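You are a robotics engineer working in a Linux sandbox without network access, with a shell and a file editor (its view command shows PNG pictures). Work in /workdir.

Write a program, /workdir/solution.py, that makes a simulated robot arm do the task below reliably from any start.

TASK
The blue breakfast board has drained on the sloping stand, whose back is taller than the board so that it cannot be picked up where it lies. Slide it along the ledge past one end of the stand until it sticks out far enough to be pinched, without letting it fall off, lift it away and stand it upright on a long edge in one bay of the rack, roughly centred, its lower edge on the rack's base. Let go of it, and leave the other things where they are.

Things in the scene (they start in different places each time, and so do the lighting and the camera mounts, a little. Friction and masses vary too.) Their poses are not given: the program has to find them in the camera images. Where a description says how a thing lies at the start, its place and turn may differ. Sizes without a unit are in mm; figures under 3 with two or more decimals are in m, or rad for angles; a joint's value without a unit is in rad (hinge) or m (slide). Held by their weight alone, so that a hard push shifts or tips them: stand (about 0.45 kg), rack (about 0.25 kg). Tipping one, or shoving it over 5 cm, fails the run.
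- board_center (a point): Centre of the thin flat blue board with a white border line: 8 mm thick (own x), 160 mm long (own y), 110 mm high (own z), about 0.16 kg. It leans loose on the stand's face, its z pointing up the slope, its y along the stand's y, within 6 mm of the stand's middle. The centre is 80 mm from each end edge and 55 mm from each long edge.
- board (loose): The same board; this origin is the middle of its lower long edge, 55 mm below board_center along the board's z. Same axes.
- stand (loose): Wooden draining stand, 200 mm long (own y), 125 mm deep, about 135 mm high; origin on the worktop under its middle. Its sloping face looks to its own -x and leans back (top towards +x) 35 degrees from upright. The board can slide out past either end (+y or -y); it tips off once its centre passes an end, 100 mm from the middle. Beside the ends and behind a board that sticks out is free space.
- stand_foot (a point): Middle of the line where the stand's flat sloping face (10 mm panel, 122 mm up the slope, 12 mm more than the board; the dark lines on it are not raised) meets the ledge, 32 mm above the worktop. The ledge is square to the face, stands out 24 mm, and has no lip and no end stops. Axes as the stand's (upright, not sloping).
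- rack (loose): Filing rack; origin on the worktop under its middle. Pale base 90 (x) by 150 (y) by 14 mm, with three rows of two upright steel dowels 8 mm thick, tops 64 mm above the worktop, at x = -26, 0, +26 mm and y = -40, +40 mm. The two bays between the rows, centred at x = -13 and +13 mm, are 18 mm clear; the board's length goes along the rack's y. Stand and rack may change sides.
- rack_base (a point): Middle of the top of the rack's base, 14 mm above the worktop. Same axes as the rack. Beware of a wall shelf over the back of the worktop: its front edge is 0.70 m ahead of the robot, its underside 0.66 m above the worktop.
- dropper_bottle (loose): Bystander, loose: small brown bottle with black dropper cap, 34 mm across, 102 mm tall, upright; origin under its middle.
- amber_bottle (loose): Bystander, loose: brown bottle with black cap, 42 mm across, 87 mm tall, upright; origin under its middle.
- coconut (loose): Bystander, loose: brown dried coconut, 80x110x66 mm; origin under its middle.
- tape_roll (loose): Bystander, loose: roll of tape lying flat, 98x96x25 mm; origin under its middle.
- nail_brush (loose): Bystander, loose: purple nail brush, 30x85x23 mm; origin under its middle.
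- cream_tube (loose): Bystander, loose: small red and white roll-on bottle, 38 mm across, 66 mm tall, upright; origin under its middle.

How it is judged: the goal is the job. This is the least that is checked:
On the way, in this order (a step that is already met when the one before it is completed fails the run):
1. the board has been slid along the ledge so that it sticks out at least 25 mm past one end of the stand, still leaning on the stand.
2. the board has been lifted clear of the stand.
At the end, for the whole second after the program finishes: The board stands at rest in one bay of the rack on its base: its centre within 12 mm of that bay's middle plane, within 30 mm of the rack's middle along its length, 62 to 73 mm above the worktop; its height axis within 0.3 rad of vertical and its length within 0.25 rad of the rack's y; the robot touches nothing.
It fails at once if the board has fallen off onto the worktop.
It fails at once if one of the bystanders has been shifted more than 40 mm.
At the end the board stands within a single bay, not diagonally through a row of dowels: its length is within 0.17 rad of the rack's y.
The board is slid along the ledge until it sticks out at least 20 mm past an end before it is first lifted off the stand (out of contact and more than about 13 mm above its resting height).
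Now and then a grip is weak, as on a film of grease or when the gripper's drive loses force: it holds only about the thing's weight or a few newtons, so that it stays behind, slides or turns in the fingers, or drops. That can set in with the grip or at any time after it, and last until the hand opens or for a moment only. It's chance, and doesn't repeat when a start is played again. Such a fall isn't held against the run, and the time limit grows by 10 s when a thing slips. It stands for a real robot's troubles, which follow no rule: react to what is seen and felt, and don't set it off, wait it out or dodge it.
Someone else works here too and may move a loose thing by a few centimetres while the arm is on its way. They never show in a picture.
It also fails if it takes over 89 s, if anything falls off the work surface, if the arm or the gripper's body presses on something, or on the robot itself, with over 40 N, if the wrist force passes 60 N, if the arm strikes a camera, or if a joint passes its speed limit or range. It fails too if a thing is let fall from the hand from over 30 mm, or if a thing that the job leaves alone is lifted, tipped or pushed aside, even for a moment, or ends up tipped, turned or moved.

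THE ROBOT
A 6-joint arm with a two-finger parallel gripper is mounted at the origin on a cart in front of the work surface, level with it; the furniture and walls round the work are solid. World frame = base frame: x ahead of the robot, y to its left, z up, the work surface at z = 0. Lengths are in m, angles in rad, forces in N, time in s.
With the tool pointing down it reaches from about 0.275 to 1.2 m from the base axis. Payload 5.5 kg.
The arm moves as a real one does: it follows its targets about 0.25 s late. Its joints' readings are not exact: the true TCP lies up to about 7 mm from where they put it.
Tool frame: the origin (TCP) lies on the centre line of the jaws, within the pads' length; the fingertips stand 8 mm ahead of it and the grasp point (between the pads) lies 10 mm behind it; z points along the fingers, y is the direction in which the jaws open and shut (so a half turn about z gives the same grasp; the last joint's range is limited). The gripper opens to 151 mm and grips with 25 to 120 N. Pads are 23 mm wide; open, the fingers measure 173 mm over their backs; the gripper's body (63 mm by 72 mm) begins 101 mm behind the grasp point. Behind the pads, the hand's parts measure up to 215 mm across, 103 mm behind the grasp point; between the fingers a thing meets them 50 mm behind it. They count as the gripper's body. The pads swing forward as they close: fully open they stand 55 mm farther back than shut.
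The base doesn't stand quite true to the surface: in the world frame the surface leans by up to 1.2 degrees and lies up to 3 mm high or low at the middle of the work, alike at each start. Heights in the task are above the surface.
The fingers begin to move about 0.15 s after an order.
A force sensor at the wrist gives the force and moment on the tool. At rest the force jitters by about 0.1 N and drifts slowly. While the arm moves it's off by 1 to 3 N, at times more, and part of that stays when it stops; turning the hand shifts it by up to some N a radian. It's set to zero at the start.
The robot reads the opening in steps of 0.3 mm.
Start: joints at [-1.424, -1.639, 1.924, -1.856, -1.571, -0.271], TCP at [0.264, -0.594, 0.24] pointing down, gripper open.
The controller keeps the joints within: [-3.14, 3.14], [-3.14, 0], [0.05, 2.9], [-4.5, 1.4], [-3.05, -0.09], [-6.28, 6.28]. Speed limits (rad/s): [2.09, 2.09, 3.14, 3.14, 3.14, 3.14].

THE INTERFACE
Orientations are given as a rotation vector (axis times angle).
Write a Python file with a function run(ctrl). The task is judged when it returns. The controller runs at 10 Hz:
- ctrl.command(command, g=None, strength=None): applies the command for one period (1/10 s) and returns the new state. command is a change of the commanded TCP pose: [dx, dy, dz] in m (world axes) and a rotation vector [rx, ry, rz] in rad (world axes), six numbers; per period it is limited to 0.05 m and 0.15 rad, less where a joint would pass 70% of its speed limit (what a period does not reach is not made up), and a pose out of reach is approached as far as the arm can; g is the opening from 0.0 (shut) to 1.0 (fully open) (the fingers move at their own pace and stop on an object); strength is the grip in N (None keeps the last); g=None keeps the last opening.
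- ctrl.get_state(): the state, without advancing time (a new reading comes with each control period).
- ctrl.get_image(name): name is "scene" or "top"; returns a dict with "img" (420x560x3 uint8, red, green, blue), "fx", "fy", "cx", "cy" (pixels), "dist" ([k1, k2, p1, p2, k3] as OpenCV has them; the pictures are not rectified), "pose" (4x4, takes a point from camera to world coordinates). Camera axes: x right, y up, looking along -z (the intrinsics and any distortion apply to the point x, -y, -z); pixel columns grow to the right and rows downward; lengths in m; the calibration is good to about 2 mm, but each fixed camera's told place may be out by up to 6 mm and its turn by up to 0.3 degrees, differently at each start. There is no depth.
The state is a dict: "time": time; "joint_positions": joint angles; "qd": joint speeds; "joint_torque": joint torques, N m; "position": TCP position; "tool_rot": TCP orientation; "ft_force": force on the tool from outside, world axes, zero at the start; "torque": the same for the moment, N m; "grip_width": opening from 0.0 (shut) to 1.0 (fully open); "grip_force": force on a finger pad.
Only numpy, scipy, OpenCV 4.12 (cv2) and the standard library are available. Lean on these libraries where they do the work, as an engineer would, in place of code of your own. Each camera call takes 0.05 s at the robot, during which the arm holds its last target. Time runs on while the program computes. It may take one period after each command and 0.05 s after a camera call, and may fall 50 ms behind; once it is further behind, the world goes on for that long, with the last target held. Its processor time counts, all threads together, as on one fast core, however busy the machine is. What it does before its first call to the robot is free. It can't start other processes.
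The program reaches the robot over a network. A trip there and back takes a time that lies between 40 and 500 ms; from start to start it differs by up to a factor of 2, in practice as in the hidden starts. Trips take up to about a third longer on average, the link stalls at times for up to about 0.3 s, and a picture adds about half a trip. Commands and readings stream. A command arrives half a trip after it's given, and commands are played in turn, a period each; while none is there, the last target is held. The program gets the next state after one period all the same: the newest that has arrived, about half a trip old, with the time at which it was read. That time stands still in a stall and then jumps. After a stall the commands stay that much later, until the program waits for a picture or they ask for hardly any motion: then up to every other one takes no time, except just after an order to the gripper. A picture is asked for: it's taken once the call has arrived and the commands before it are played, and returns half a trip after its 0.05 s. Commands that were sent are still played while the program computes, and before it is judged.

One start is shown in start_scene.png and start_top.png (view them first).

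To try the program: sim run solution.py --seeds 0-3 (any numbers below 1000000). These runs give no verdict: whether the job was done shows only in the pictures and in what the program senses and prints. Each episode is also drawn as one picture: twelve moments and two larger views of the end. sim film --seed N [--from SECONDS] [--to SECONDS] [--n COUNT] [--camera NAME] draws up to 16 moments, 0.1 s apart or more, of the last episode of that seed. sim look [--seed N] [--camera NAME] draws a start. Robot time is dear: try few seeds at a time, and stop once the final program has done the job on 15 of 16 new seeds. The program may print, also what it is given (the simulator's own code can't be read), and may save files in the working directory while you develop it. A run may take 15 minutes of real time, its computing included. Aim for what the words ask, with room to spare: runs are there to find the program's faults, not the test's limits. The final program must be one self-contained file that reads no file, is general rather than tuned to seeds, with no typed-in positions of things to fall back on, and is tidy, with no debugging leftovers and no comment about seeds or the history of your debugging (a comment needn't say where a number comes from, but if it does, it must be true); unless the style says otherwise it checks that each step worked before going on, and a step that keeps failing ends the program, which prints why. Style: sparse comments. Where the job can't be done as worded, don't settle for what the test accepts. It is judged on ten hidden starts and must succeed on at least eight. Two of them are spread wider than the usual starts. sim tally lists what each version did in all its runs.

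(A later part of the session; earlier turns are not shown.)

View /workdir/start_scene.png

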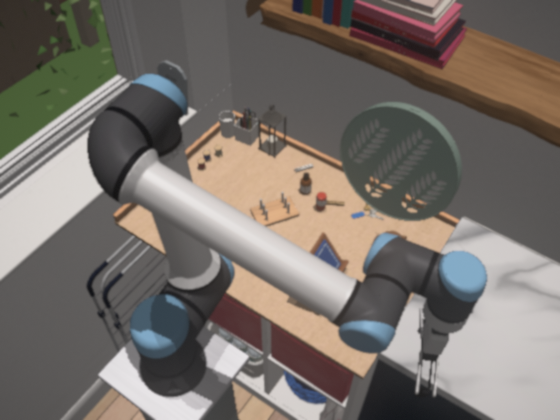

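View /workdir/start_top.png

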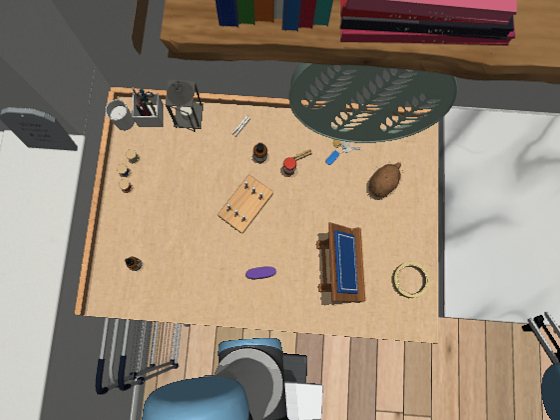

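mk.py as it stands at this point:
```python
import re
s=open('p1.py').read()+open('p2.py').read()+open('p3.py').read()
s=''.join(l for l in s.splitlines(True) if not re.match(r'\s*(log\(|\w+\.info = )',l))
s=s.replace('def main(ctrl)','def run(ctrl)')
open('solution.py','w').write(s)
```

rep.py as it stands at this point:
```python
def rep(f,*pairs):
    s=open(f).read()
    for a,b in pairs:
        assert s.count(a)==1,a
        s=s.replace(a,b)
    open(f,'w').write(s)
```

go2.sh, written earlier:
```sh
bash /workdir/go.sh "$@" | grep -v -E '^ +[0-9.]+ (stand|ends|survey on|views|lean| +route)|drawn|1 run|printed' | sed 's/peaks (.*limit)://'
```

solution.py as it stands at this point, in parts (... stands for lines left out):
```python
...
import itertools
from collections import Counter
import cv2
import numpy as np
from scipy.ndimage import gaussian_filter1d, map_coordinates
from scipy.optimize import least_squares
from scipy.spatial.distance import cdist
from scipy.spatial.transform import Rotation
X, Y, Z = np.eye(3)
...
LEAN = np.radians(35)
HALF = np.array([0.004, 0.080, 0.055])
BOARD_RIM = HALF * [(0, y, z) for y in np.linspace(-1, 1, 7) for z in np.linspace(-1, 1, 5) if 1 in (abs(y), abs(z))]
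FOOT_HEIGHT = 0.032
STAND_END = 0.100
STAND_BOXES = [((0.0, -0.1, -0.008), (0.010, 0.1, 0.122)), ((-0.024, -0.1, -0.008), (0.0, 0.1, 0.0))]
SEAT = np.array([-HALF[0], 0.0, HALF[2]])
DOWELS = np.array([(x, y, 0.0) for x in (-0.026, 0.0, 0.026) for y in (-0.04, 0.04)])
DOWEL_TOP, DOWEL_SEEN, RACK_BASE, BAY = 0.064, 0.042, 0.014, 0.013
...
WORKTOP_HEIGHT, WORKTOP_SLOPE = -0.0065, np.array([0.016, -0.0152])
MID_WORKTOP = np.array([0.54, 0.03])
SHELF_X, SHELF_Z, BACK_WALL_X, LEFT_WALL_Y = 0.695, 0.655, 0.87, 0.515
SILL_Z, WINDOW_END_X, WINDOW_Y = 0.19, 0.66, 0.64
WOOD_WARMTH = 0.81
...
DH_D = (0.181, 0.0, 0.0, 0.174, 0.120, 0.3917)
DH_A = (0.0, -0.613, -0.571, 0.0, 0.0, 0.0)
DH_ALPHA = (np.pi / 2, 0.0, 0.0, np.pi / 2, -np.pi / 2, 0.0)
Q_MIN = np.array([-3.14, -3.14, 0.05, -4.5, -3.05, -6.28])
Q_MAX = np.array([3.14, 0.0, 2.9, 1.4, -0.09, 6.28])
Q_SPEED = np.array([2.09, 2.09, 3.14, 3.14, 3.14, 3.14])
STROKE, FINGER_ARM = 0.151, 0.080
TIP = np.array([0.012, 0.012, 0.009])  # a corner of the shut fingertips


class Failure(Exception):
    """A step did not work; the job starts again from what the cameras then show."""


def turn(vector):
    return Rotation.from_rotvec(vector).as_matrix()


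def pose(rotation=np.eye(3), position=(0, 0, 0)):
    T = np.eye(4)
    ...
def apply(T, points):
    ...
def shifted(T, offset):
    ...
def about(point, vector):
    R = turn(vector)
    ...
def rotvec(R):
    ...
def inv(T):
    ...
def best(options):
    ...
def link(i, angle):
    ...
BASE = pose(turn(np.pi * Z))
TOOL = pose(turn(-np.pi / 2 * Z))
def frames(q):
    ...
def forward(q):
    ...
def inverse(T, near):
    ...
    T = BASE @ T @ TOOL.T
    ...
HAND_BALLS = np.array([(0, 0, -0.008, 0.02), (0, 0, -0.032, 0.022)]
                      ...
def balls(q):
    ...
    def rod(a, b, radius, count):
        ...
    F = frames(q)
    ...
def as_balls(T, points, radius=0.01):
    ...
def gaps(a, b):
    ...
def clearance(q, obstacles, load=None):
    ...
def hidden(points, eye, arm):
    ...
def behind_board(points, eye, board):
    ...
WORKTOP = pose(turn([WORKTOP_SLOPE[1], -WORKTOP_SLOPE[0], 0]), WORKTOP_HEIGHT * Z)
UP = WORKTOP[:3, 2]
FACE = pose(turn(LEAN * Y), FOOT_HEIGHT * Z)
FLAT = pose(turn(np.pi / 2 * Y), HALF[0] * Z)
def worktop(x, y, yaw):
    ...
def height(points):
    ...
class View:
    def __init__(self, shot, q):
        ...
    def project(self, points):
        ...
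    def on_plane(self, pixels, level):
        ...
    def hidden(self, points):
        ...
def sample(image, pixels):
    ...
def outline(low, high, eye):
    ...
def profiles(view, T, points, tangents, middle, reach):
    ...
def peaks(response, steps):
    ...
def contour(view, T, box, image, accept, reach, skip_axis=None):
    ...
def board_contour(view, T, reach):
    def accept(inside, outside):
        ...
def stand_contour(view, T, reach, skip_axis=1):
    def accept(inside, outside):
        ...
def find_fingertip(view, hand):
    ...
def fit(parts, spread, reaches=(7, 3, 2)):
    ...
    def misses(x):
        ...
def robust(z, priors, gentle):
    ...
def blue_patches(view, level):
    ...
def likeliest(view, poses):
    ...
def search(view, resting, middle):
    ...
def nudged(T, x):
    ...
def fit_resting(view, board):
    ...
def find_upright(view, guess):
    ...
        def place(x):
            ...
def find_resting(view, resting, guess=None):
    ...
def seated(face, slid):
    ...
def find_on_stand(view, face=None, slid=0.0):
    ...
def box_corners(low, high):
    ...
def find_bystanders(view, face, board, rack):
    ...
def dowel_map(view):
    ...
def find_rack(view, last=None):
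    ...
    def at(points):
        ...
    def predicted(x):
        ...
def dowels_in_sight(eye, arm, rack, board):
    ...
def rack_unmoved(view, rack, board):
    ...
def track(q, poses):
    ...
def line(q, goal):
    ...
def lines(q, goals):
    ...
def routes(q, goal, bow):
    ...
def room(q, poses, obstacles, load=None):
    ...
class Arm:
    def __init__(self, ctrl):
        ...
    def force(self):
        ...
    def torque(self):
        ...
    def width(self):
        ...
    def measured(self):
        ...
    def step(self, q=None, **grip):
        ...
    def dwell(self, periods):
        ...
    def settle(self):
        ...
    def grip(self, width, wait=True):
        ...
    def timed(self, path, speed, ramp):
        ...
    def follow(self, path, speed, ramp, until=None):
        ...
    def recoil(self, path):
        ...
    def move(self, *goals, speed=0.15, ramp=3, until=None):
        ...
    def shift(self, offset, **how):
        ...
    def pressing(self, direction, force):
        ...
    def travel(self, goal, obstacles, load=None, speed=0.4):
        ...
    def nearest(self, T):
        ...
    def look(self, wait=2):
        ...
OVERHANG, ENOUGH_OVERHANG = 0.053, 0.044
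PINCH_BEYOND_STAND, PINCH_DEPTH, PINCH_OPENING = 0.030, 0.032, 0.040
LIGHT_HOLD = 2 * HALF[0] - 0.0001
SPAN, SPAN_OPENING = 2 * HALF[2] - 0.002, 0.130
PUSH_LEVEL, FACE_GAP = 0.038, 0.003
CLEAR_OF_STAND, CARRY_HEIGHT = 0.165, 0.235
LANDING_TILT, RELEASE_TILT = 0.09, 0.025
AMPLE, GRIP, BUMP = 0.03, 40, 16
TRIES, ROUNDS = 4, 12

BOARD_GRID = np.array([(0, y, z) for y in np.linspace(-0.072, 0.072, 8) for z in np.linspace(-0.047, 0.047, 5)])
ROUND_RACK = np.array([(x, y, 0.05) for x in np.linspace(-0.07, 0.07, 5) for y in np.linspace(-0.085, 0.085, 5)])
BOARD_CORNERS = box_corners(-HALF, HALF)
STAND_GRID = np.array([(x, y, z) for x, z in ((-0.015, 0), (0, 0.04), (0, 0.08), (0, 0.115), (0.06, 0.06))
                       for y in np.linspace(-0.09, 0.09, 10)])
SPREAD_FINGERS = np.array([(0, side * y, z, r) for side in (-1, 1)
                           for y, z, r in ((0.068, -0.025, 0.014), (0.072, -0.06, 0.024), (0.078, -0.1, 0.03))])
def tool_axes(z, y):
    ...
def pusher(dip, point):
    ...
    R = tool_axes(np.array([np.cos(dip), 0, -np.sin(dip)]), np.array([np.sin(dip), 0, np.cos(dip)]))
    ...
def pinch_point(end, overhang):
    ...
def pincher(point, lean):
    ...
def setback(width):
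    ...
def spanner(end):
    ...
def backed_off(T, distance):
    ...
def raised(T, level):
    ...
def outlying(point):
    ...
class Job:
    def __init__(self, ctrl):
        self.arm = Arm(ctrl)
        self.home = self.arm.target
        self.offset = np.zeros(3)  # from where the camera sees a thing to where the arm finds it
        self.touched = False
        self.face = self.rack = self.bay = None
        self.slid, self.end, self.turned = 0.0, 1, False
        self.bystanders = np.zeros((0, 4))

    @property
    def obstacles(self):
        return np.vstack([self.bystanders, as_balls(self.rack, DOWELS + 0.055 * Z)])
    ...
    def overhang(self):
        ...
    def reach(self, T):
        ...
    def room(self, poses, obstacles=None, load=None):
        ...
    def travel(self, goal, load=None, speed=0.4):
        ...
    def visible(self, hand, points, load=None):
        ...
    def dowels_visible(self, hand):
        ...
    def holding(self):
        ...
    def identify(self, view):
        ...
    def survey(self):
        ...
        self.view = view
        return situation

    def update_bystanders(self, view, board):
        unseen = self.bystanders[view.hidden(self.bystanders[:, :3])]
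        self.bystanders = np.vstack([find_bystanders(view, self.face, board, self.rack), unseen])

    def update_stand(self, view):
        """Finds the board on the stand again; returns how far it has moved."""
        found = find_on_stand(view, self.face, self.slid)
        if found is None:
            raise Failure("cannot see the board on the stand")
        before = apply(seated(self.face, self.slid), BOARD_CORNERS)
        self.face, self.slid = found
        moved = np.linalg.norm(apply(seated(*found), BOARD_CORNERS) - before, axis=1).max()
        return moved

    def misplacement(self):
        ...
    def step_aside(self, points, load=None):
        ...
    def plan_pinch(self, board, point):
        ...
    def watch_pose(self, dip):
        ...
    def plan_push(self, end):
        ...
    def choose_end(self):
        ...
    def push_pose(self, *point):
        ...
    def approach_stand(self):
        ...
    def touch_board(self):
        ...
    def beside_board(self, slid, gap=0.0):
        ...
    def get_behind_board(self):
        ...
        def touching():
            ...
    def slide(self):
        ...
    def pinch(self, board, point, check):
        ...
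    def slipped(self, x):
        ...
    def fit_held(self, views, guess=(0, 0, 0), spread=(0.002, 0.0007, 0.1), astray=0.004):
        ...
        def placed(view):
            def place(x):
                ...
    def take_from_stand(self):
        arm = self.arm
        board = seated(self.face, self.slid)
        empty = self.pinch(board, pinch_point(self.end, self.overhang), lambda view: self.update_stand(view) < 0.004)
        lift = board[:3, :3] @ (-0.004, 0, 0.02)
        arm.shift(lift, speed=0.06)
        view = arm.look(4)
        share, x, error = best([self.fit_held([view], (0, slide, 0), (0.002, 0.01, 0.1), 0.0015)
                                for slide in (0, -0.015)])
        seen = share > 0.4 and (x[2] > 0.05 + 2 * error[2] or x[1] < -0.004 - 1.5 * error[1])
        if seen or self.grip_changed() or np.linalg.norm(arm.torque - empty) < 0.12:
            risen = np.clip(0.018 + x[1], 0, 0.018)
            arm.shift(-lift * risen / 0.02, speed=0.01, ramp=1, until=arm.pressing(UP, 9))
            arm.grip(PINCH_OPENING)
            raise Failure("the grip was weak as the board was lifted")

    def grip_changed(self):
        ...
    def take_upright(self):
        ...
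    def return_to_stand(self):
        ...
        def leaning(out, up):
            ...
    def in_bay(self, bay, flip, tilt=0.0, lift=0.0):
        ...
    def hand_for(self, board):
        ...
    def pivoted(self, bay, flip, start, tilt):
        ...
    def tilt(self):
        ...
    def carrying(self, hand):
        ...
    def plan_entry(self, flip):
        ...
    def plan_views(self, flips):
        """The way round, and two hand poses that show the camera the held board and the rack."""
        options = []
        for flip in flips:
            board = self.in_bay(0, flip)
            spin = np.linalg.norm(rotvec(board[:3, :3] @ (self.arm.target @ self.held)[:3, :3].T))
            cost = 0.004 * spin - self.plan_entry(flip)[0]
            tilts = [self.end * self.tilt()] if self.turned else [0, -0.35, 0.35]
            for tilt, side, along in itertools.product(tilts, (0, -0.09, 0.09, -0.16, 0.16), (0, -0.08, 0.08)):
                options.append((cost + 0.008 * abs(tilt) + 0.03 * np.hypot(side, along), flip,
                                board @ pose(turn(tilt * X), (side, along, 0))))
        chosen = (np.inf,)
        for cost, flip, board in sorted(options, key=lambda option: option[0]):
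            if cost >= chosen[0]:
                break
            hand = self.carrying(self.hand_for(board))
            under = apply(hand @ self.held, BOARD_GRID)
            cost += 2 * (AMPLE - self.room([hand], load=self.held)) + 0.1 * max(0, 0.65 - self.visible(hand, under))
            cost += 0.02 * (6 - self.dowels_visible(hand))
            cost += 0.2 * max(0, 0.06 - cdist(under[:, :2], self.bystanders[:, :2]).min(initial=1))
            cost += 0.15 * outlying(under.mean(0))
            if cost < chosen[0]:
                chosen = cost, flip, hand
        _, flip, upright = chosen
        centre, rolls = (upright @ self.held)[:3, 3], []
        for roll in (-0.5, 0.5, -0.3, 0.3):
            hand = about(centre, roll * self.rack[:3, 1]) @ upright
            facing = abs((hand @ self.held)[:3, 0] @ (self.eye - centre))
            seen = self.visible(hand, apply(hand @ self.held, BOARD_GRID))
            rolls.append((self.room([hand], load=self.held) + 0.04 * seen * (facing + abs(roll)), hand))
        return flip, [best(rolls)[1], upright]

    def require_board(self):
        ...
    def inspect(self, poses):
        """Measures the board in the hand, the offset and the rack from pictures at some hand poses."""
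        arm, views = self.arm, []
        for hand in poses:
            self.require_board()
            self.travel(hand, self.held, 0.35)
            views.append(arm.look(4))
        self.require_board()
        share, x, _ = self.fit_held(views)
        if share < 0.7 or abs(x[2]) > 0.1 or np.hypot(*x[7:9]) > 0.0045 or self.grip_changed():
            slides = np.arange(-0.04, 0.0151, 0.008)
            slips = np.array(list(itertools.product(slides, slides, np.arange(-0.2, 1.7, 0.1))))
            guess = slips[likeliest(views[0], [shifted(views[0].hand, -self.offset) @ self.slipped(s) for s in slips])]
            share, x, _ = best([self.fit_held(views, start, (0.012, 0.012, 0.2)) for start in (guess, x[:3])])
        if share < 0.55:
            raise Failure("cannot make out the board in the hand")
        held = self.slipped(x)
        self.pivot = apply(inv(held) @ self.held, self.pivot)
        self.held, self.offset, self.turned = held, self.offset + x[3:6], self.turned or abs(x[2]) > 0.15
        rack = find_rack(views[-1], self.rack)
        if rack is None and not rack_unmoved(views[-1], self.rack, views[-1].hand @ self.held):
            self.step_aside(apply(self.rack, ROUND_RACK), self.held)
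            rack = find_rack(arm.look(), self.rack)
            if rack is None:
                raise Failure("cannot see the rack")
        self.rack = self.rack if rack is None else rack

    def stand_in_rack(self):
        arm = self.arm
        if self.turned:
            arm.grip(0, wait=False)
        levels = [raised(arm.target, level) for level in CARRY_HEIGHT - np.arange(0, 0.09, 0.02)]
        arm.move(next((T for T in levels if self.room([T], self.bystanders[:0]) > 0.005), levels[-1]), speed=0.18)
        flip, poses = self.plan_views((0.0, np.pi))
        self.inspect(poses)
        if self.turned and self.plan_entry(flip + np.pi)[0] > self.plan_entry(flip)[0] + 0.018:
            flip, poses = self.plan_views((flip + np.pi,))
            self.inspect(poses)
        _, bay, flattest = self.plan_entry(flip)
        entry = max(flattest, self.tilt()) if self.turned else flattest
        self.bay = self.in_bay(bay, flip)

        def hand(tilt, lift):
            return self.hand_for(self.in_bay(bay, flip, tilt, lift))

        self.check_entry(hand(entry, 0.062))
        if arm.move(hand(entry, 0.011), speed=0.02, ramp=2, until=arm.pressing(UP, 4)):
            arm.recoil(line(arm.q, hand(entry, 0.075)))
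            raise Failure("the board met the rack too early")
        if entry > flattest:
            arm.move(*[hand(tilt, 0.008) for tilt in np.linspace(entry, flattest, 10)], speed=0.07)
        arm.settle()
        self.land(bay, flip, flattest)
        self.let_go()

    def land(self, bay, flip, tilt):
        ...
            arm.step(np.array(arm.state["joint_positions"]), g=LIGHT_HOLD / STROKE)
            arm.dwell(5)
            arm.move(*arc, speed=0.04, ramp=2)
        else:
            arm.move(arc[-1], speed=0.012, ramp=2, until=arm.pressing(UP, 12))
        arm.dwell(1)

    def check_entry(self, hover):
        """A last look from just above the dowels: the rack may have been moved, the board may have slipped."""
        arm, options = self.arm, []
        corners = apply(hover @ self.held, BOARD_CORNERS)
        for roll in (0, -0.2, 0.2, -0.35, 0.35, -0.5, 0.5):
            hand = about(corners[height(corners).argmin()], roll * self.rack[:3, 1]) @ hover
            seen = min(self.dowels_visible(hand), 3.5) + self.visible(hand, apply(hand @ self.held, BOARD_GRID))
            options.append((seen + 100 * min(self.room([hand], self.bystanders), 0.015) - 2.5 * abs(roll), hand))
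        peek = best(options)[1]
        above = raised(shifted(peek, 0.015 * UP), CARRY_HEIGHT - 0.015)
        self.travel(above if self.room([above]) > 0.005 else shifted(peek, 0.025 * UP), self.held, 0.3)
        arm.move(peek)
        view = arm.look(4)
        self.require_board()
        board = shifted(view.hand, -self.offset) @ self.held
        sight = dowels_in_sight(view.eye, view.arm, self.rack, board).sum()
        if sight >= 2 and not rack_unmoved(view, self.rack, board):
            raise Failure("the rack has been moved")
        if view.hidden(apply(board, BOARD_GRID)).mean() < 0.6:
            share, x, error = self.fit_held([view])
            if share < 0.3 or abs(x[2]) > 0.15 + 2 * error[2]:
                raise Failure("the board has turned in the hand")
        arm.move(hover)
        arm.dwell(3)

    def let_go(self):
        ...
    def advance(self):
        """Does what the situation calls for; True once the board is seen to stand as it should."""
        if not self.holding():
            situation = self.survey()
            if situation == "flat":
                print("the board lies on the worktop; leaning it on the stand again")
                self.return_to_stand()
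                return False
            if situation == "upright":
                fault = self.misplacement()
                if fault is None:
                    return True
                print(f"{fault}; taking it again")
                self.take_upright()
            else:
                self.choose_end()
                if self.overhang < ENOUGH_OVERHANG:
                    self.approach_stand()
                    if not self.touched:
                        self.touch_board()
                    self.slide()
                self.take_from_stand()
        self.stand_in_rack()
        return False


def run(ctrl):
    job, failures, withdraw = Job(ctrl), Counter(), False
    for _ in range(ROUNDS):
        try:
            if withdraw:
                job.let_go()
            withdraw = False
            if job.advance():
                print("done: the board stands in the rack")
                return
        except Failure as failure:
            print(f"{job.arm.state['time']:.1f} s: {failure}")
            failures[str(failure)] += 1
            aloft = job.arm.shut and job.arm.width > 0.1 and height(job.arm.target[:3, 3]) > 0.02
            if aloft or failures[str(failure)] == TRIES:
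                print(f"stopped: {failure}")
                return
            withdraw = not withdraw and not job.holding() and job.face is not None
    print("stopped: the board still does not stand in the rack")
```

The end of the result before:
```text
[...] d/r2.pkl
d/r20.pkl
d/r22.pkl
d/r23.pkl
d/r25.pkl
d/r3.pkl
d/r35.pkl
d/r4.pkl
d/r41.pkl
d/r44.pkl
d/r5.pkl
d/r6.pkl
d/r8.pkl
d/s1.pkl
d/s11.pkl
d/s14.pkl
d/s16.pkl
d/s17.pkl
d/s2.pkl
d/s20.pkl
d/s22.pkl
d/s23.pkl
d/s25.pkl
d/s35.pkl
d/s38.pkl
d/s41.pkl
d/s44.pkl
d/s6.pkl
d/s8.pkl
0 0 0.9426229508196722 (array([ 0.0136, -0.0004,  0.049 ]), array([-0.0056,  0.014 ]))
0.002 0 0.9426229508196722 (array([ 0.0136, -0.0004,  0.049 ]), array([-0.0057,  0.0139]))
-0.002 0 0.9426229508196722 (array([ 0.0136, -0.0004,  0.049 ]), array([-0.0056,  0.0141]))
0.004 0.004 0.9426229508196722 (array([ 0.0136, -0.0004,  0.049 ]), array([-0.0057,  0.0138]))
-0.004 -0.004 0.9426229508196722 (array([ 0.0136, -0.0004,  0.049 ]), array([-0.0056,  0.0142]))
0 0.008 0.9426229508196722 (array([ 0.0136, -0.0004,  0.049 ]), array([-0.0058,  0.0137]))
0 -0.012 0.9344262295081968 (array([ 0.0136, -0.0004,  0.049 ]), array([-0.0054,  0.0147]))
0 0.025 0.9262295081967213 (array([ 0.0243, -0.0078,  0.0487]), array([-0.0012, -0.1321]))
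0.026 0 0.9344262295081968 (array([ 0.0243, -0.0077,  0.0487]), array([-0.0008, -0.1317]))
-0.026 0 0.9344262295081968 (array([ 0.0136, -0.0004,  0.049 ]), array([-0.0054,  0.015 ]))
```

```bash
cd /workdir && rm short.txt; python3 mk.py; python3 -m pyflakes solution.py; awk 'length>120{print FNR": "$0}' solution.py; OMP_NUM_THREADS=1 python3 kinsim.py 0 20; bash go2.sh 103
```

```text
mean [ 1.    39.725  0.047  0.521  0.791  0.     0.4    1.195 17.18 ] max [ 1.    40.9    0.089  0.544  1.457  0.     1.     9.6   18.   ] min [ 1.    38.6    0.002  0.472  0.595  0.     0.     0.    16.4  ]
seed 103: ran (43.3 s, 0.39 s of it while the program computed)
   {'wrist_N': 6.91, 'joint_speed': 0.51}; upsets: ['rack was moved 18 mm at 24.5 s']
    7.7 offset [ 0.0018 -0.0128  0.0002] -0.004 [1.6136 1.2603]
    12.8 overhang 0.0296 0.0011
    14.3 overhang 0.0526 0.0003
    21.5   held [ 0.0004  0.0043  0.0056  0.0005 -0.0005  0.0001  0.0002  0.      0.    ] [0.0018 0.0058 0.016 ] 1.0
    21.5   held [ 0.0003  0.0018  0.0046  0.0008 -0.0012  0.0001  0.0004  0.      0.    ] [0.0018 0.0058 0.016 ] 1.0
    21.5 lifted 0.4847 0.0064 39.7426
    26.8   held [ 0.0006 -0.0002  0.0074  0.0018  0.0045  0.0002 -0.0005 -0.0014  0.0021] [0.0025 0.001  0.0093] 0.9944
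    28.6 rack moved [-0.0003 -0.0182  0.0003] offset [ 0.0023 -0.0089  0.0004]
    28.6 entry -0.013 0.0 0.09 0.09
    31.3 check 3 True [0.2471 0.2234 0.2216]
    31.3   held [ 0.0002 -0.0001  0.0079 -0.0003 -0.0025  0.0001 -0.0022  0.      0.    ] [0.0026 0.001  0.0129] 1.0
    37.8 landed True 0.001
    38.6 down [ 0.9664 -0.565   2.2251]
    41.9 survey upright [0.4916 0.2267 0.0669] 0.9915 1.0
    the board stands 1 mm from a bay's middle and 0 mm from the rack's, askew by 0.00 rad and leaning by 0.00 rad
    done: the board stands in the rack
```

```bash
cd /workdir && python3 - <<'E'
from rep import rep
s=open('p3.py').read()
rep('p3.py',
("TRIES, ROUNDS = 4, 12\n","TRIES, ROUNDS = 4, 12\nTIME_LIMIT, TIME_TO_REDO = 89, 21\n"),
("        self.bystanders = np.zeros((0, 4))\n","        self.bystanders = np.zeros((0, 4))\n        self.poor_views, self.doubted = np.zeros((0, 3)), np.zeros(3)\n        self.aims = itertools.cycle((0, 0.0035, -0.0035))  # across the bay, for one try after another\n        self.aim = next(self.aims)\n"),
('''    def update_stand(self, view):
        """Finds the board on the stand again; returns how far it has moved."""
        found = find_on_stand(view, self.face, self.slid)
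        if found is None:
            raise Failure("cannot see the board on the stand")
''','''    def update_stand(self, view, needed=True):
        """Finds the board on the stand again; returns how far it is seen to have moved."""
        found = find_on_stand(view, self.face, self.slid)
        if found is None and needed:
            raise Failure("cannot see the board on the stand")
        if found is None:
            return 0.0
'''),
("        empty = self.pinch(board, pinch_point(self.end, self.overhang), lambda view: self.update_stand(view) < 0.004)\n",
 "        empty = self.pinch(board, pinch_point(self.end, self.overhang),\n                           lambda view: self.update_stand(view, needed=False) < 0.004)\n"),
("            cost += 0.15 * outlying(under.mean(0))\n","            cost += 0.15 * outlying(under.mean(0)) + 0.05 * (cdist([hand[:3, 3]], self.poor_views) < 0.05).sum()\n"),
("""        if share < 0.55:
            raise""","""        if share < 0.55:
            self.poor_views = np.vstack([self.poor_views, poses[-1][:3, 3]])
            raise"""),
("""        _, bay, flattest = self.plan_entry(flip)
""","""        _, bay, flattest = self.plan_entry(flip)
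        bay += self.aim
"""),
("""            arm.recoil(line(arm.q, hand(entry, 0.075)))
""","""            arm.recoil(line(arm.q, hand(entry, 0.075)))
            self.aim = next(self.aims)
"""),
(s[s.index("        board = shifted(view.hand, -self.offset) @ self.held\n        sight"):s.index("        arm.move(hover)\n")],
'''        doubt = self.doubt(view)
        # A doubt that a second measurement has not borne out is dropped; the descent is felt out anyway.
        if doubt and np.linalg.norm(hover[:3, 3] - self.doubted) > 0.006:
            self.doubted = hover[:3, 3]
            raise Failure(doubt)
'''),
("    def check_entry(self, hover):",'''    def doubt(self, view):
        board = shifted(view.hand, -self.offset) @ self.held
        sight = dowels_in_sight(view.eye, view.arm, self.rack, board).sum()
        log('check', sight, rack_unmoved(view, self.rack, board), rack_unmoved.info)
        if sight >= 2 and not rack_unmoved(view, self.rack, board):
            return "the rack seems to have been moved"
        if view.hidden(apply(board, BOARD_GRID)).mean() < 0.6:
            share, x, error = self.fit_held([view])
            if share < 0.3 or abs(x[2]) > 0.15 + 2 * error[2]:
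                return "the board seems to have turned in the hand"
        return None

    def check_entry(self, hover):'''),
('''                print(f"{fault}; taking it again")
''','''                if self.arm.state["time"] > TIME_LIMIT - TIME_TO_REDO:
                    raise DeadEnd(f"{fault}, and there is no time to take it again")
                print(f"{fault}; taking it again")
'''),
("if aloft or failures[str(failure)] == TRIES:","if aloft or isinstance(failure, DeadEnd) or failures[str(failure)] == TRIES:"))
rep('p1.py',('''what the cameras then show."""
''','''what the camera then shows."""


class DeadEnd(Failure):
    """A failure that trying again cannot mend."""
'''))
E
python3 mk.py; python3 -m pyflakes solution.py; awk 'length>120{print FNR": "$0}' solution.py; OMP_NUM_THREADS=1 python3 kinsim.py 0 8;OMP_NUM_THREADS=1 python3 kinsim.py 0 3 turn;  sim run solution.py --seeds 104-107
```

```text
mean [ 1.    39.463  0.041  0.511  0.749  0.     0.5    1.55  17.075] max [ 1.    40.5    0.089  0.543  0.954  0.     1.     9.5   17.8  ] min [ 1.    38.6    0.002  0.472  0.599  0.     0.     0.    16.4  ]
1 True stand 0.45 0.24 rack 0.53 -0.26 t 48 clear -0.016@33.7 v 0.53 end 1 lean [(0.0,)] sight [6] [0.85 0.72] 0.12 0.0 [-0.013  0.     0.84   1.1  ] []
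mean [ 1.    45.6    0.01   0.492  0.858  0.     0.667  1.    23.1  ] max [ 1.    48.     0.036  0.525  0.908  0.     1.     2.9   24.6  ] min [ 1.    43.2   -0.016  0.465  0.807  0.     0.     0.    21.1  ]
seed 104: ran (45.63 s, 0.33 s of it while the program computed)
  peaks (forces smoothed over 0.04 s; joint_speed as a share of its limit): {'wrist_N': 5.82, 'joint_speed': 0.53}
  printed:
    the board stands 2 mm from a bay's middle and 1 mm from the rack's, askew by 0.00 rad and leaning by 0.01 rad
    done: the board stands in the rack
seed 105: ran (44.58 s, 0.77 s of it while the program computed)
  peaks (forces smoothed over 0.04 s; joint_speed as a share of its limit): {'wrist_N': 4.36, 'joint_speed': 0.49}; upsets: ['rack was moved 29 mm at 21.0 s']
  printed:
    the board stands 0 mm from a bay's middle and 3 mm from the rack's, askew by 0.00 rad and leaning by 0.01 rad
    done: the board stands in the rack
seed 106: ran (47.13 s, 0.62 s of it while the program computed)
  peaks (forces smoothed over 0.04 s; joint_speed as a share of its limit): {'wrist_N': 6.28, 'joint_speed': 0.5}
  printed:
    the board stands 1 mm from a bay's middle and 1 mm from the rack's, askew by 0.00 rad and leaning by 0.01 rad
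    done: the board stands in the rack
seed 107: ran (44.51 s, 0.45 s of it while the program computed)
  peaks (forces smoothed over 0.04 s; joint_speed as a share of its limit): {'wrist_N': 4.87, 'joint_speed': 0.46}
  printed:
    the board stands 1 mm from a bay's middle and 2 mm from the rack's, askew by 0.01 rad and leaning by 0.00 rad
    done: the board stands in the rack
seed 104 drawn, picture: /workdir/pics/film_62_104.png
seed 105 drawn, picture: /workdir/pics/film_62_105.png
seed 106 drawn, picture: /workdir/pics/film_62_106.png
seed 107 drawn, picture: /workdir/pics/film_62_107.png
4 run
```

```bash
cd /workdir && cat > ends.py <<'E'
import sys,glob,cv2,numpy as np,os
ims=[]
for s in sys.argv[1:]:
    f=max(glob.glob(f'pics/film_*_{s}.png'),key=os.path.getmtime); im=cv2.imread(f)[675:]
    a=im[70:390,80:520]; b=cv2.resize(im[110:350,720:1050],(440,320),interpolation=cv2.INTER_CUBIC)
    ims.append(cv2.putText(np.hstack([a,b]),s,(5,25),0,.9,(0,0,255),2))
while len(ims)%2: ims.append(ims[0]*0)
cv2.imwrite('m.png',np.vstack([np.hstack(ims[i:i+2]) for i in range(0,len(ims),2)]))
E
python3 ends.py 104 105 106 107
```

View /workdir/m.png

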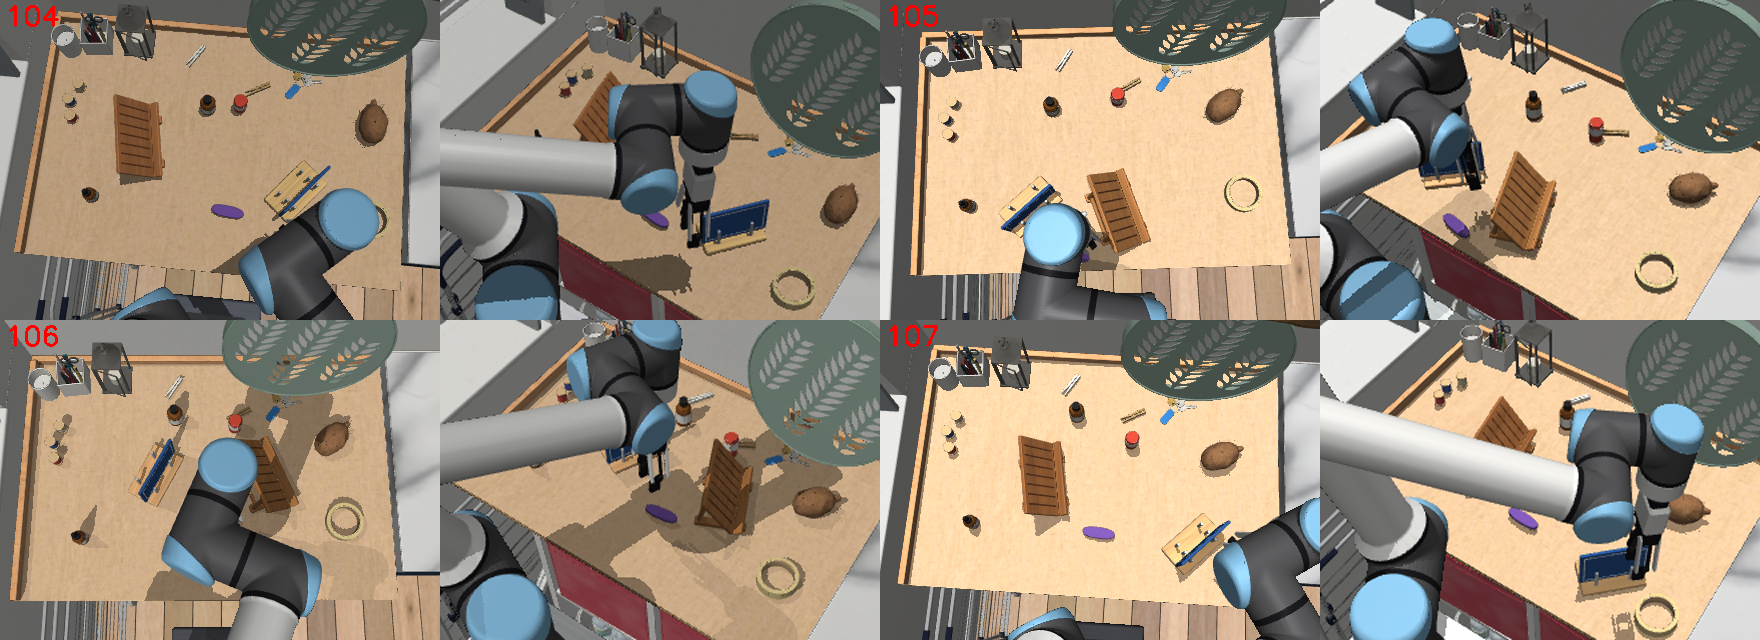

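```bash
cd /workdir && sim run solution.py --seeds 108-111 | grep -v drawn; python3 ends.py 108 109 110 111
```

View /workdir/m.png

```text
seed 108: ran (47.46 s, 0.69 s of it while the program computed)
  peaks (forces smoothed over 0.04 s; joint_speed as a share of its limit): {'wrist_N': 6.7, 'joint_speed': 0.54}; upsets: ['rack was moved 27 mm at 2.7 s']
  printed:
    the board stands 1 mm from a bay's middle and 2 mm from the rack's, askew by 0.00 rad and leaning by 0.00 rad
    done: the board stands in the rack
seed 109: ran (58.15 s, 0.65 s of it while the program computed)
  peaks (forces smoothed over 0.04 s; joint_speed as a share of its limit): {'wrist_N': 5.69, 'joint_speed': 0.52}
  printed:
    28.4 s: the grip was weak as the board was lifted
    the board stands 1 mm from a bay's middle and 0 mm from the rack's, askew by 0.01 rad and leaning by 0.03 rad
    done: the board stands in the rack
seed 110: ran (44.87 s, 0.53 s of it while the program computed)
  peaks (forces smoothed over 0.04 s; joint_speed as a share of its limit): {'wrist_N': 5.44, 'joint_speed': 0.52}
  printed:
    the board stands 0 mm from a bay's middle and 1 mm from the rack's, askew by 0.01 rad and leaning by 0.02 rad
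    done: the board stands in the rack
seed 111: ran (49.01 s, 0.72 s of it while the program computed)
  peaks (forces smoothed over 0.04 s; joint_speed as a share of its limit): {'wrist_N': 5.14, 'joint_speed': 0.49}
  printed:
    the board stands 2 mm from a bay's middle and 1 mm from the rack's, askew by 0.01 rad and leaning by 0.00 rad
    done: the board stands in the rack
4 run
```

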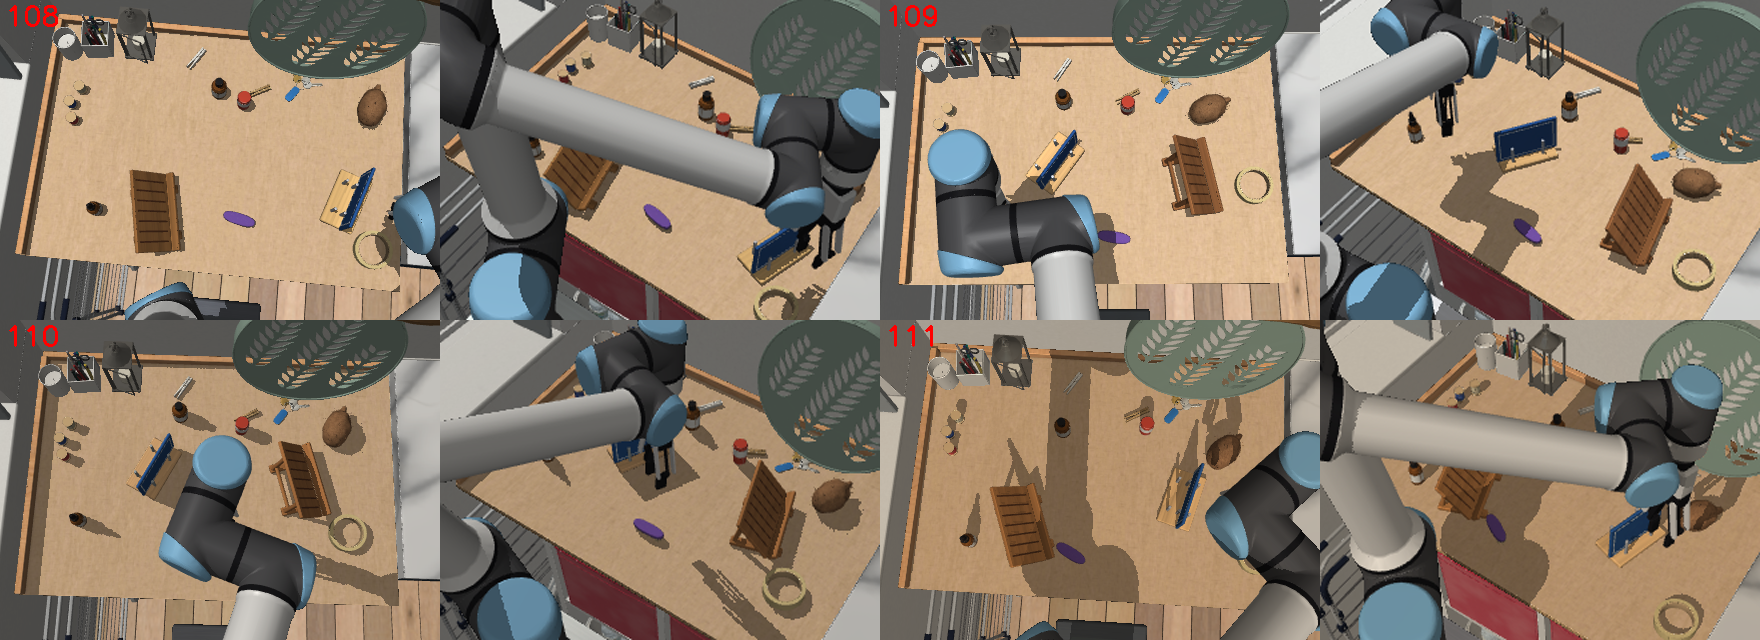

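```bash
cd /workdir && sim run solution.py --seeds 112-115 | grep -v drawn; python3 ends.py 112 113 114 115
```

View /workdir/m.png

```text
seed 112: ran (44.43 s, 0.72 s of it while the program computed)
  peaks (forces smoothed over 0.04 s; joint_speed as a share of its limit): {'wrist_N': 6.13, 'joint_speed': 0.44}
  printed:
    the board stands 2 mm from a bay's middle and 2 mm from the rack's, askew by 0.01 rad and leaning by 0.00 rad
    done: the board stands in the rack
seed 113: ran (45.4 s, 0.59 s of it while the program computed)
  peaks (forces smoothed over 0.04 s; joint_speed as a share of its limit): {'wrist_N': 4.2, 'joint_speed': 0.49}
  printed:
    the board stands 2 mm from a bay's middle and 2 mm from the rack's, askew by 0.01 rad and leaning by 0.02 rad
    done: the board stands in the rack
seed 114: ran (45.75 s, 0.62 s of it while the program computed)
  peaks (forces smoothed over 0.04 s; joint_speed as a share of its limit): {'wrist_N': 4.88, 'joint_speed': 0.49}
  printed:
    the board stands 0 mm from a bay's middle and 0 mm from the rack's, askew by 0.01 rad and leaning by 0.02 rad
    done: the board stands in the rack
seed 115: ran (47.33 s, 0.77 s of it while the program computed)
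  peaks (forces smoothed over 0.04 s; joint_speed as a share of its limit): {'wrist_N': 5.37, 'joint_speed': 0.41}
  printed:
    the board stands 2 mm from a bay's middle and 1 mm from the rack's, askew by 0.01 rad and leaning by 0.01 rad
    done: the board stands in the rack
4 run
```

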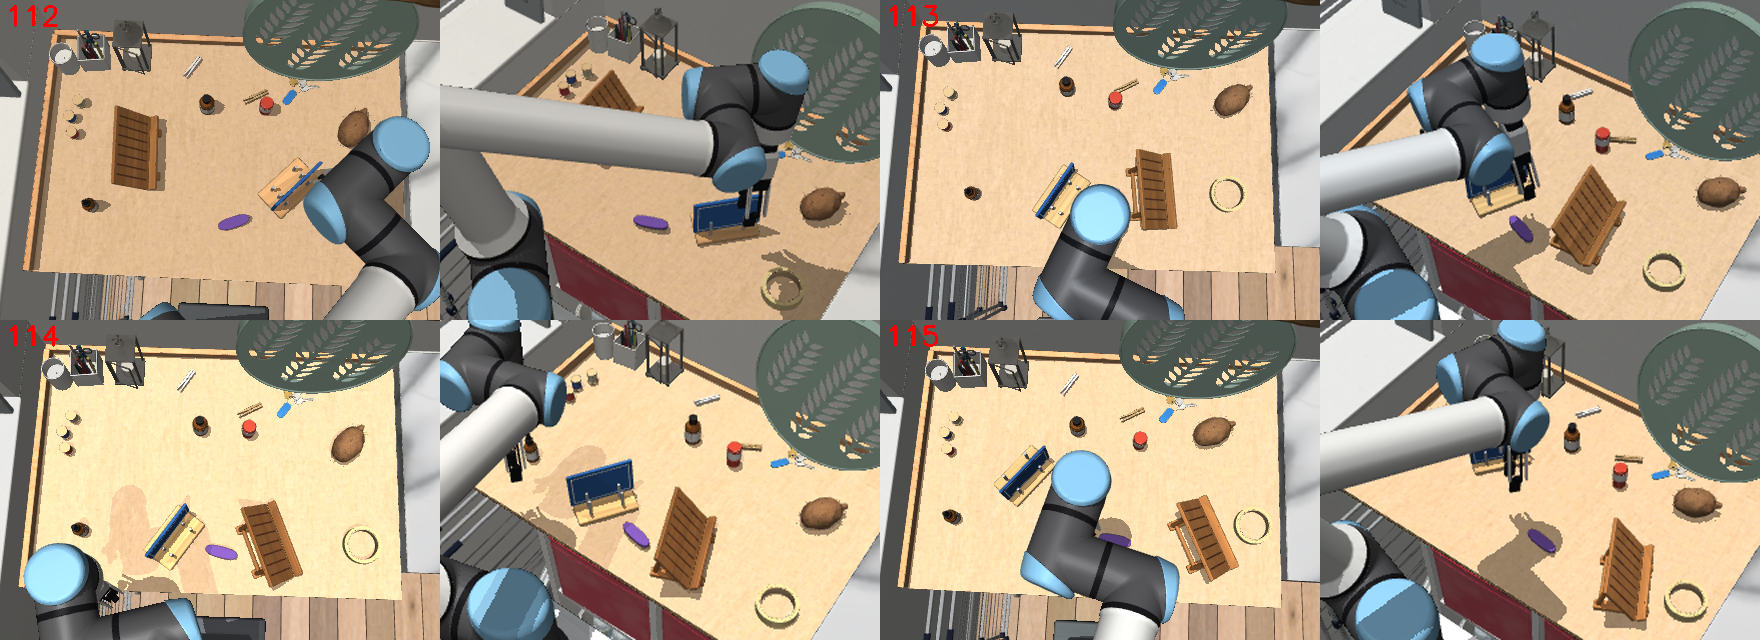

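```bash
cd /workdir && sim run solution.py --seeds 116-119 | grep -v drawn; python3 ends.py 116 117 118 119; sim tally | tail -8
```

View /workdir/m.png

```text
seed 116: ran (47.61 s, 0.71 s of it while the program computed)
  peaks (forces smoothed over 0.04 s; joint_speed as a share of its limit): {'wrist_N': 4.85, 'joint_speed': 0.47}
  printed:
    the board stands 4 mm from a bay's middle and 1 mm from the rack's, askew by 0.00 rad and leaning by 0.01 rad
    done: the board stands in the rack
seed 117: ran (45.89 s, 0.53 s of it while the program computed)
  peaks (forces smoothed over 0.04 s; joint_speed as a share of its limit): {'wrist_N': 6.11, 'joint_speed': 0.48}; upsets: ['rack was moved 29 mm at 2.8 s']
  printed:
    the board stands 1 mm from a bay's middle and 2 mm from the rack's, askew by 0.01 rad and leaning by 0.01 rad
    done: the board stands in the rack
seed 118: ran (55.78 s, 0.62 s of it while the program computed)
  peaks (forces smoothed over 0.04 s; joint_speed as a share of its limit): {'wrist_N': 7.83, 'joint_speed': 0.46}; upsets: ['rack was moved 15 mm at 2.8 s']
  printed:
    28.6 s: the grip was weak as the board was lifted
    the board stands 1 mm from a bay's middle and 3 mm from the rack's, askew by 0.01 rad and leaning by 0.01 rad
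    done: the board stands in the rack
seed 119: ran (44.28 s, 0.59 s of it while the program computed)
  peaks (forces smoothed over 0.04 s; joint_speed as a share of its limit): {'wrist_N': 6.1, 'joint_speed': 0.52}; upsets: ['rack was moved 27 mm at 18.8 s']
  printed:
    the board stands 2 mm from a bay's middle and 1 mm from the rack's, askew by 0.01 rad and leaning by 0.00 rad
    done: the board stands in the rack
4 run
version 12, x.py: 5 runs, on seeds 1,14,17,25; peak wrist force 34 N, highest fall 1019 mm, largest shift of a thing to be left alone 13 mm
version 13, x.py: 3 runs, on seeds 3-5; peak wrist force 21 N, highest fall 112 mm, largest shift of a thing to be left alone 0 mm
version 14, x.py: 1 runs, on seeds 3; peak wrist force 5 N, highest fall 0 mm, largest shift of a thing to be left alone 0 mm
version 15, x.py: 1 runs, on seeds 3; peak wrist force 18 N, highest fall 2 mm, largest shift of a thing to be left alone 0 mm
version 16, solution.py: 4 runs, on seeds 100-103; peak wrist force 8 N, highest fall 2 mm, largest shift of a thing to be left alone 0 mm
version 17, x.py: 2 runs, on seeds 100,103; peak wrist force 8 N, highest fall 0 mm, largest shift of a thing to be left alone 0 mm
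version 18, x.py: 1 runs, on seeds 103; peak wrist force 7 N, highest fall 0 mm, largest shift of a thing to be left alone 0 mm
version 19, solution.py as it stands: 16 runs, on seeds 104-119; peak wrist force 8 N, highest fall 2 mm, largest shift of a thing to be left alone 0 mm
```

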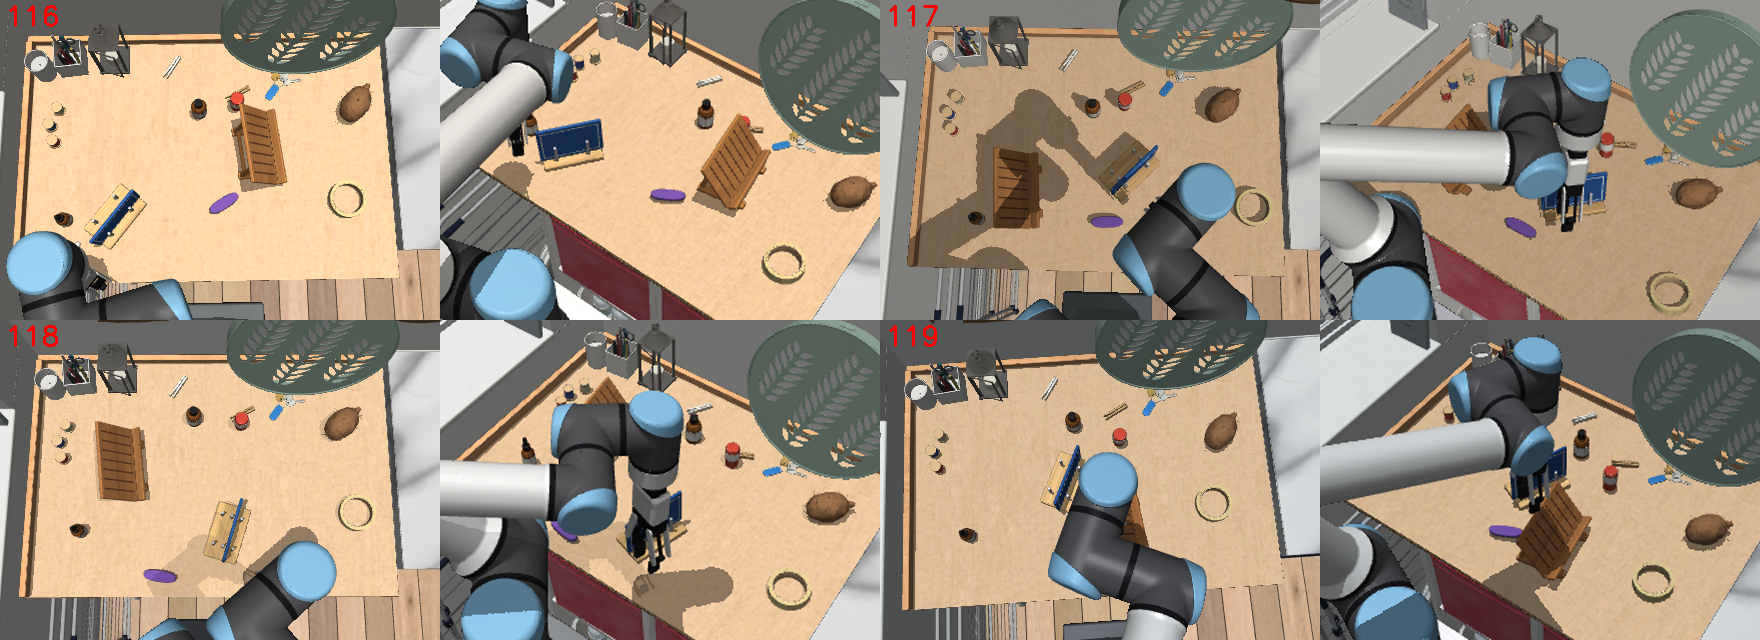

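```bash
cd /workdir && grep -n '#\|print(\|^import\|^from' solution.py; grep -n -i 'seed\|open(\|pickle\|\.info\|debug' solution.py; tail -52 solution.py; sim tally | tail -1
```

```text
2:import itertools
3:from collections import Counter
5:import cv2
6:import numpy as np
7:from scipy.ndimage import gaussian_filter1d, map_coordinates
8:from scipy.optimize import least_squares
9:from scipy.spatial.distance import cdist
10:from scipy.spatial.transform import Rotation
14:# Things. The board and the stand's face share axes: x into the face, y along, z up the slope.
25:# The cell: the worktop's plane in the robot's frame (measured by touch), shelf and walls.
32:# Arm (UR10e) and gripper.
40:TIP = np.array([0.012, 0.012, 0.009])  # a corner of the shut fingertips
86:# ---------------------------------------------------------------- arm model
189:# ---------------------------------------------------------------- vision
213:        # Shadows leave the tint alone: positive on the board, zero on steel, negative on wood.
222:        # Haze on the lens can make a shaded side of the board dark grey.
400:    # The narrow search comes first: a wide one can take the lit top edge for the whole board.
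534:# ---------------------------------------------------------------- motion
691:        # A carried board is kept over the middle of the worktop, in case it drops.
721:# ---------------------------------------------------------------- the job
790:        self.offset = np.zeros(3)  # from where the camera sees a thing to where the arm finds it
796:        self.aims = itertools.cycle((0, 0.0035, -0.0035))  # across the bay, for one try after another
830:    # ---- finding out how things stand
887:        print(f"the board stands {1000 * abs(across - BAY):.0f} mm from a bay's middle and {1000 * along:.0f} mm from "
904:    # ---- sliding the board along the stand
1040:    # ---- taking the board
1141:        # The hand rises as the fingers close, so that their tips skim level over the worktop.
1169:    # ---- standing it in the rack
1174:        inset = 0.009 * self.end * self.turned  # keeps the corner of a steep board on the base
1345:        # A doubt that a second measurement has not borne out is dropped; the descent is felt out anyway.
1369:                print("the board lies on the worktop; leaning it on the stand again")
1378:                print(f"{fault}; taking it again")
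1400:                print("done: the board stands in the rack")
1403:            print(f"{job.arm.state['time']:.1f} s: {failure}")
1407:                print(f"stopped: {failure}")
1410:    print("stopped: the board still does not stand in the rack")
        if self.bay is None:
            self.step_aside(apply(seated(self.face, self.slid), BOARD_GRID))
        else:
            self.step_aside(np.vstack([apply(self.bay, BOARD_GRID), apply(self.rack, DOWELS + DOWEL_TOP * Z)]))

    def advance(self):
        """Does what the situation calls for; True once the board is seen to stand as it should."""
        if not self.holding():
            situation = self.survey()
            if situation == "flat":
                print("the board lies on the worktop; leaning it on the stand again")
                self.return_to_stand()
                return False
            if situation == "upright":
                fault = self.misplacement()
                if fault is None:
                    return True
                if self.arm.state["time"] > TIME_LIMIT - TIME_TO_REDO:
                    raise DeadEnd(f"{fault}, and there is no time to take it again")
                print(f"{fault}; taking it again")
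                self.take_upright()
            else:
                self.choose_end()
                if self.overhang < ENOUGH_OVERHANG:
                    self.approach_stand()
                    if not self.touched:
                        self.touch_board()
                    self.slide()
                self.take_from_stand()
        self.stand_in_rack()
        return False


def run(ctrl):
    job, failures, withdraw = Job(ctrl), Counter(), False
    for _ in range(ROUNDS):
        try:
            if withdraw:
                job.let_go()
            withdraw = False
            if job.advance():
                print("done: the board stands in the rack")
                return
        except Failure as failure:
            print(f"{job.arm.state['time']:.1f} s: {failure}")
            failures[str(failure)] += 1
            aloft = job.arm.shut and job.arm.width > 0.1 and height(job.arm.target[:3, 3]) > 0.02
            if aloft or isinstance(failure, DeadEnd) or failures[str(failure)] == TRIES:
                print(f"stopped: {failure}")
                return
            withdraw = not withdraw and not job.holding() and job.face is not None
    print("stopped: the board still does not stand in the rack")
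version 19, solution.py as it stands: 16 runs, on seeds 104-119; peak wrist force 8 N, highest fall 2 mm, largest shift of a thing to be left alone 0 mm
```

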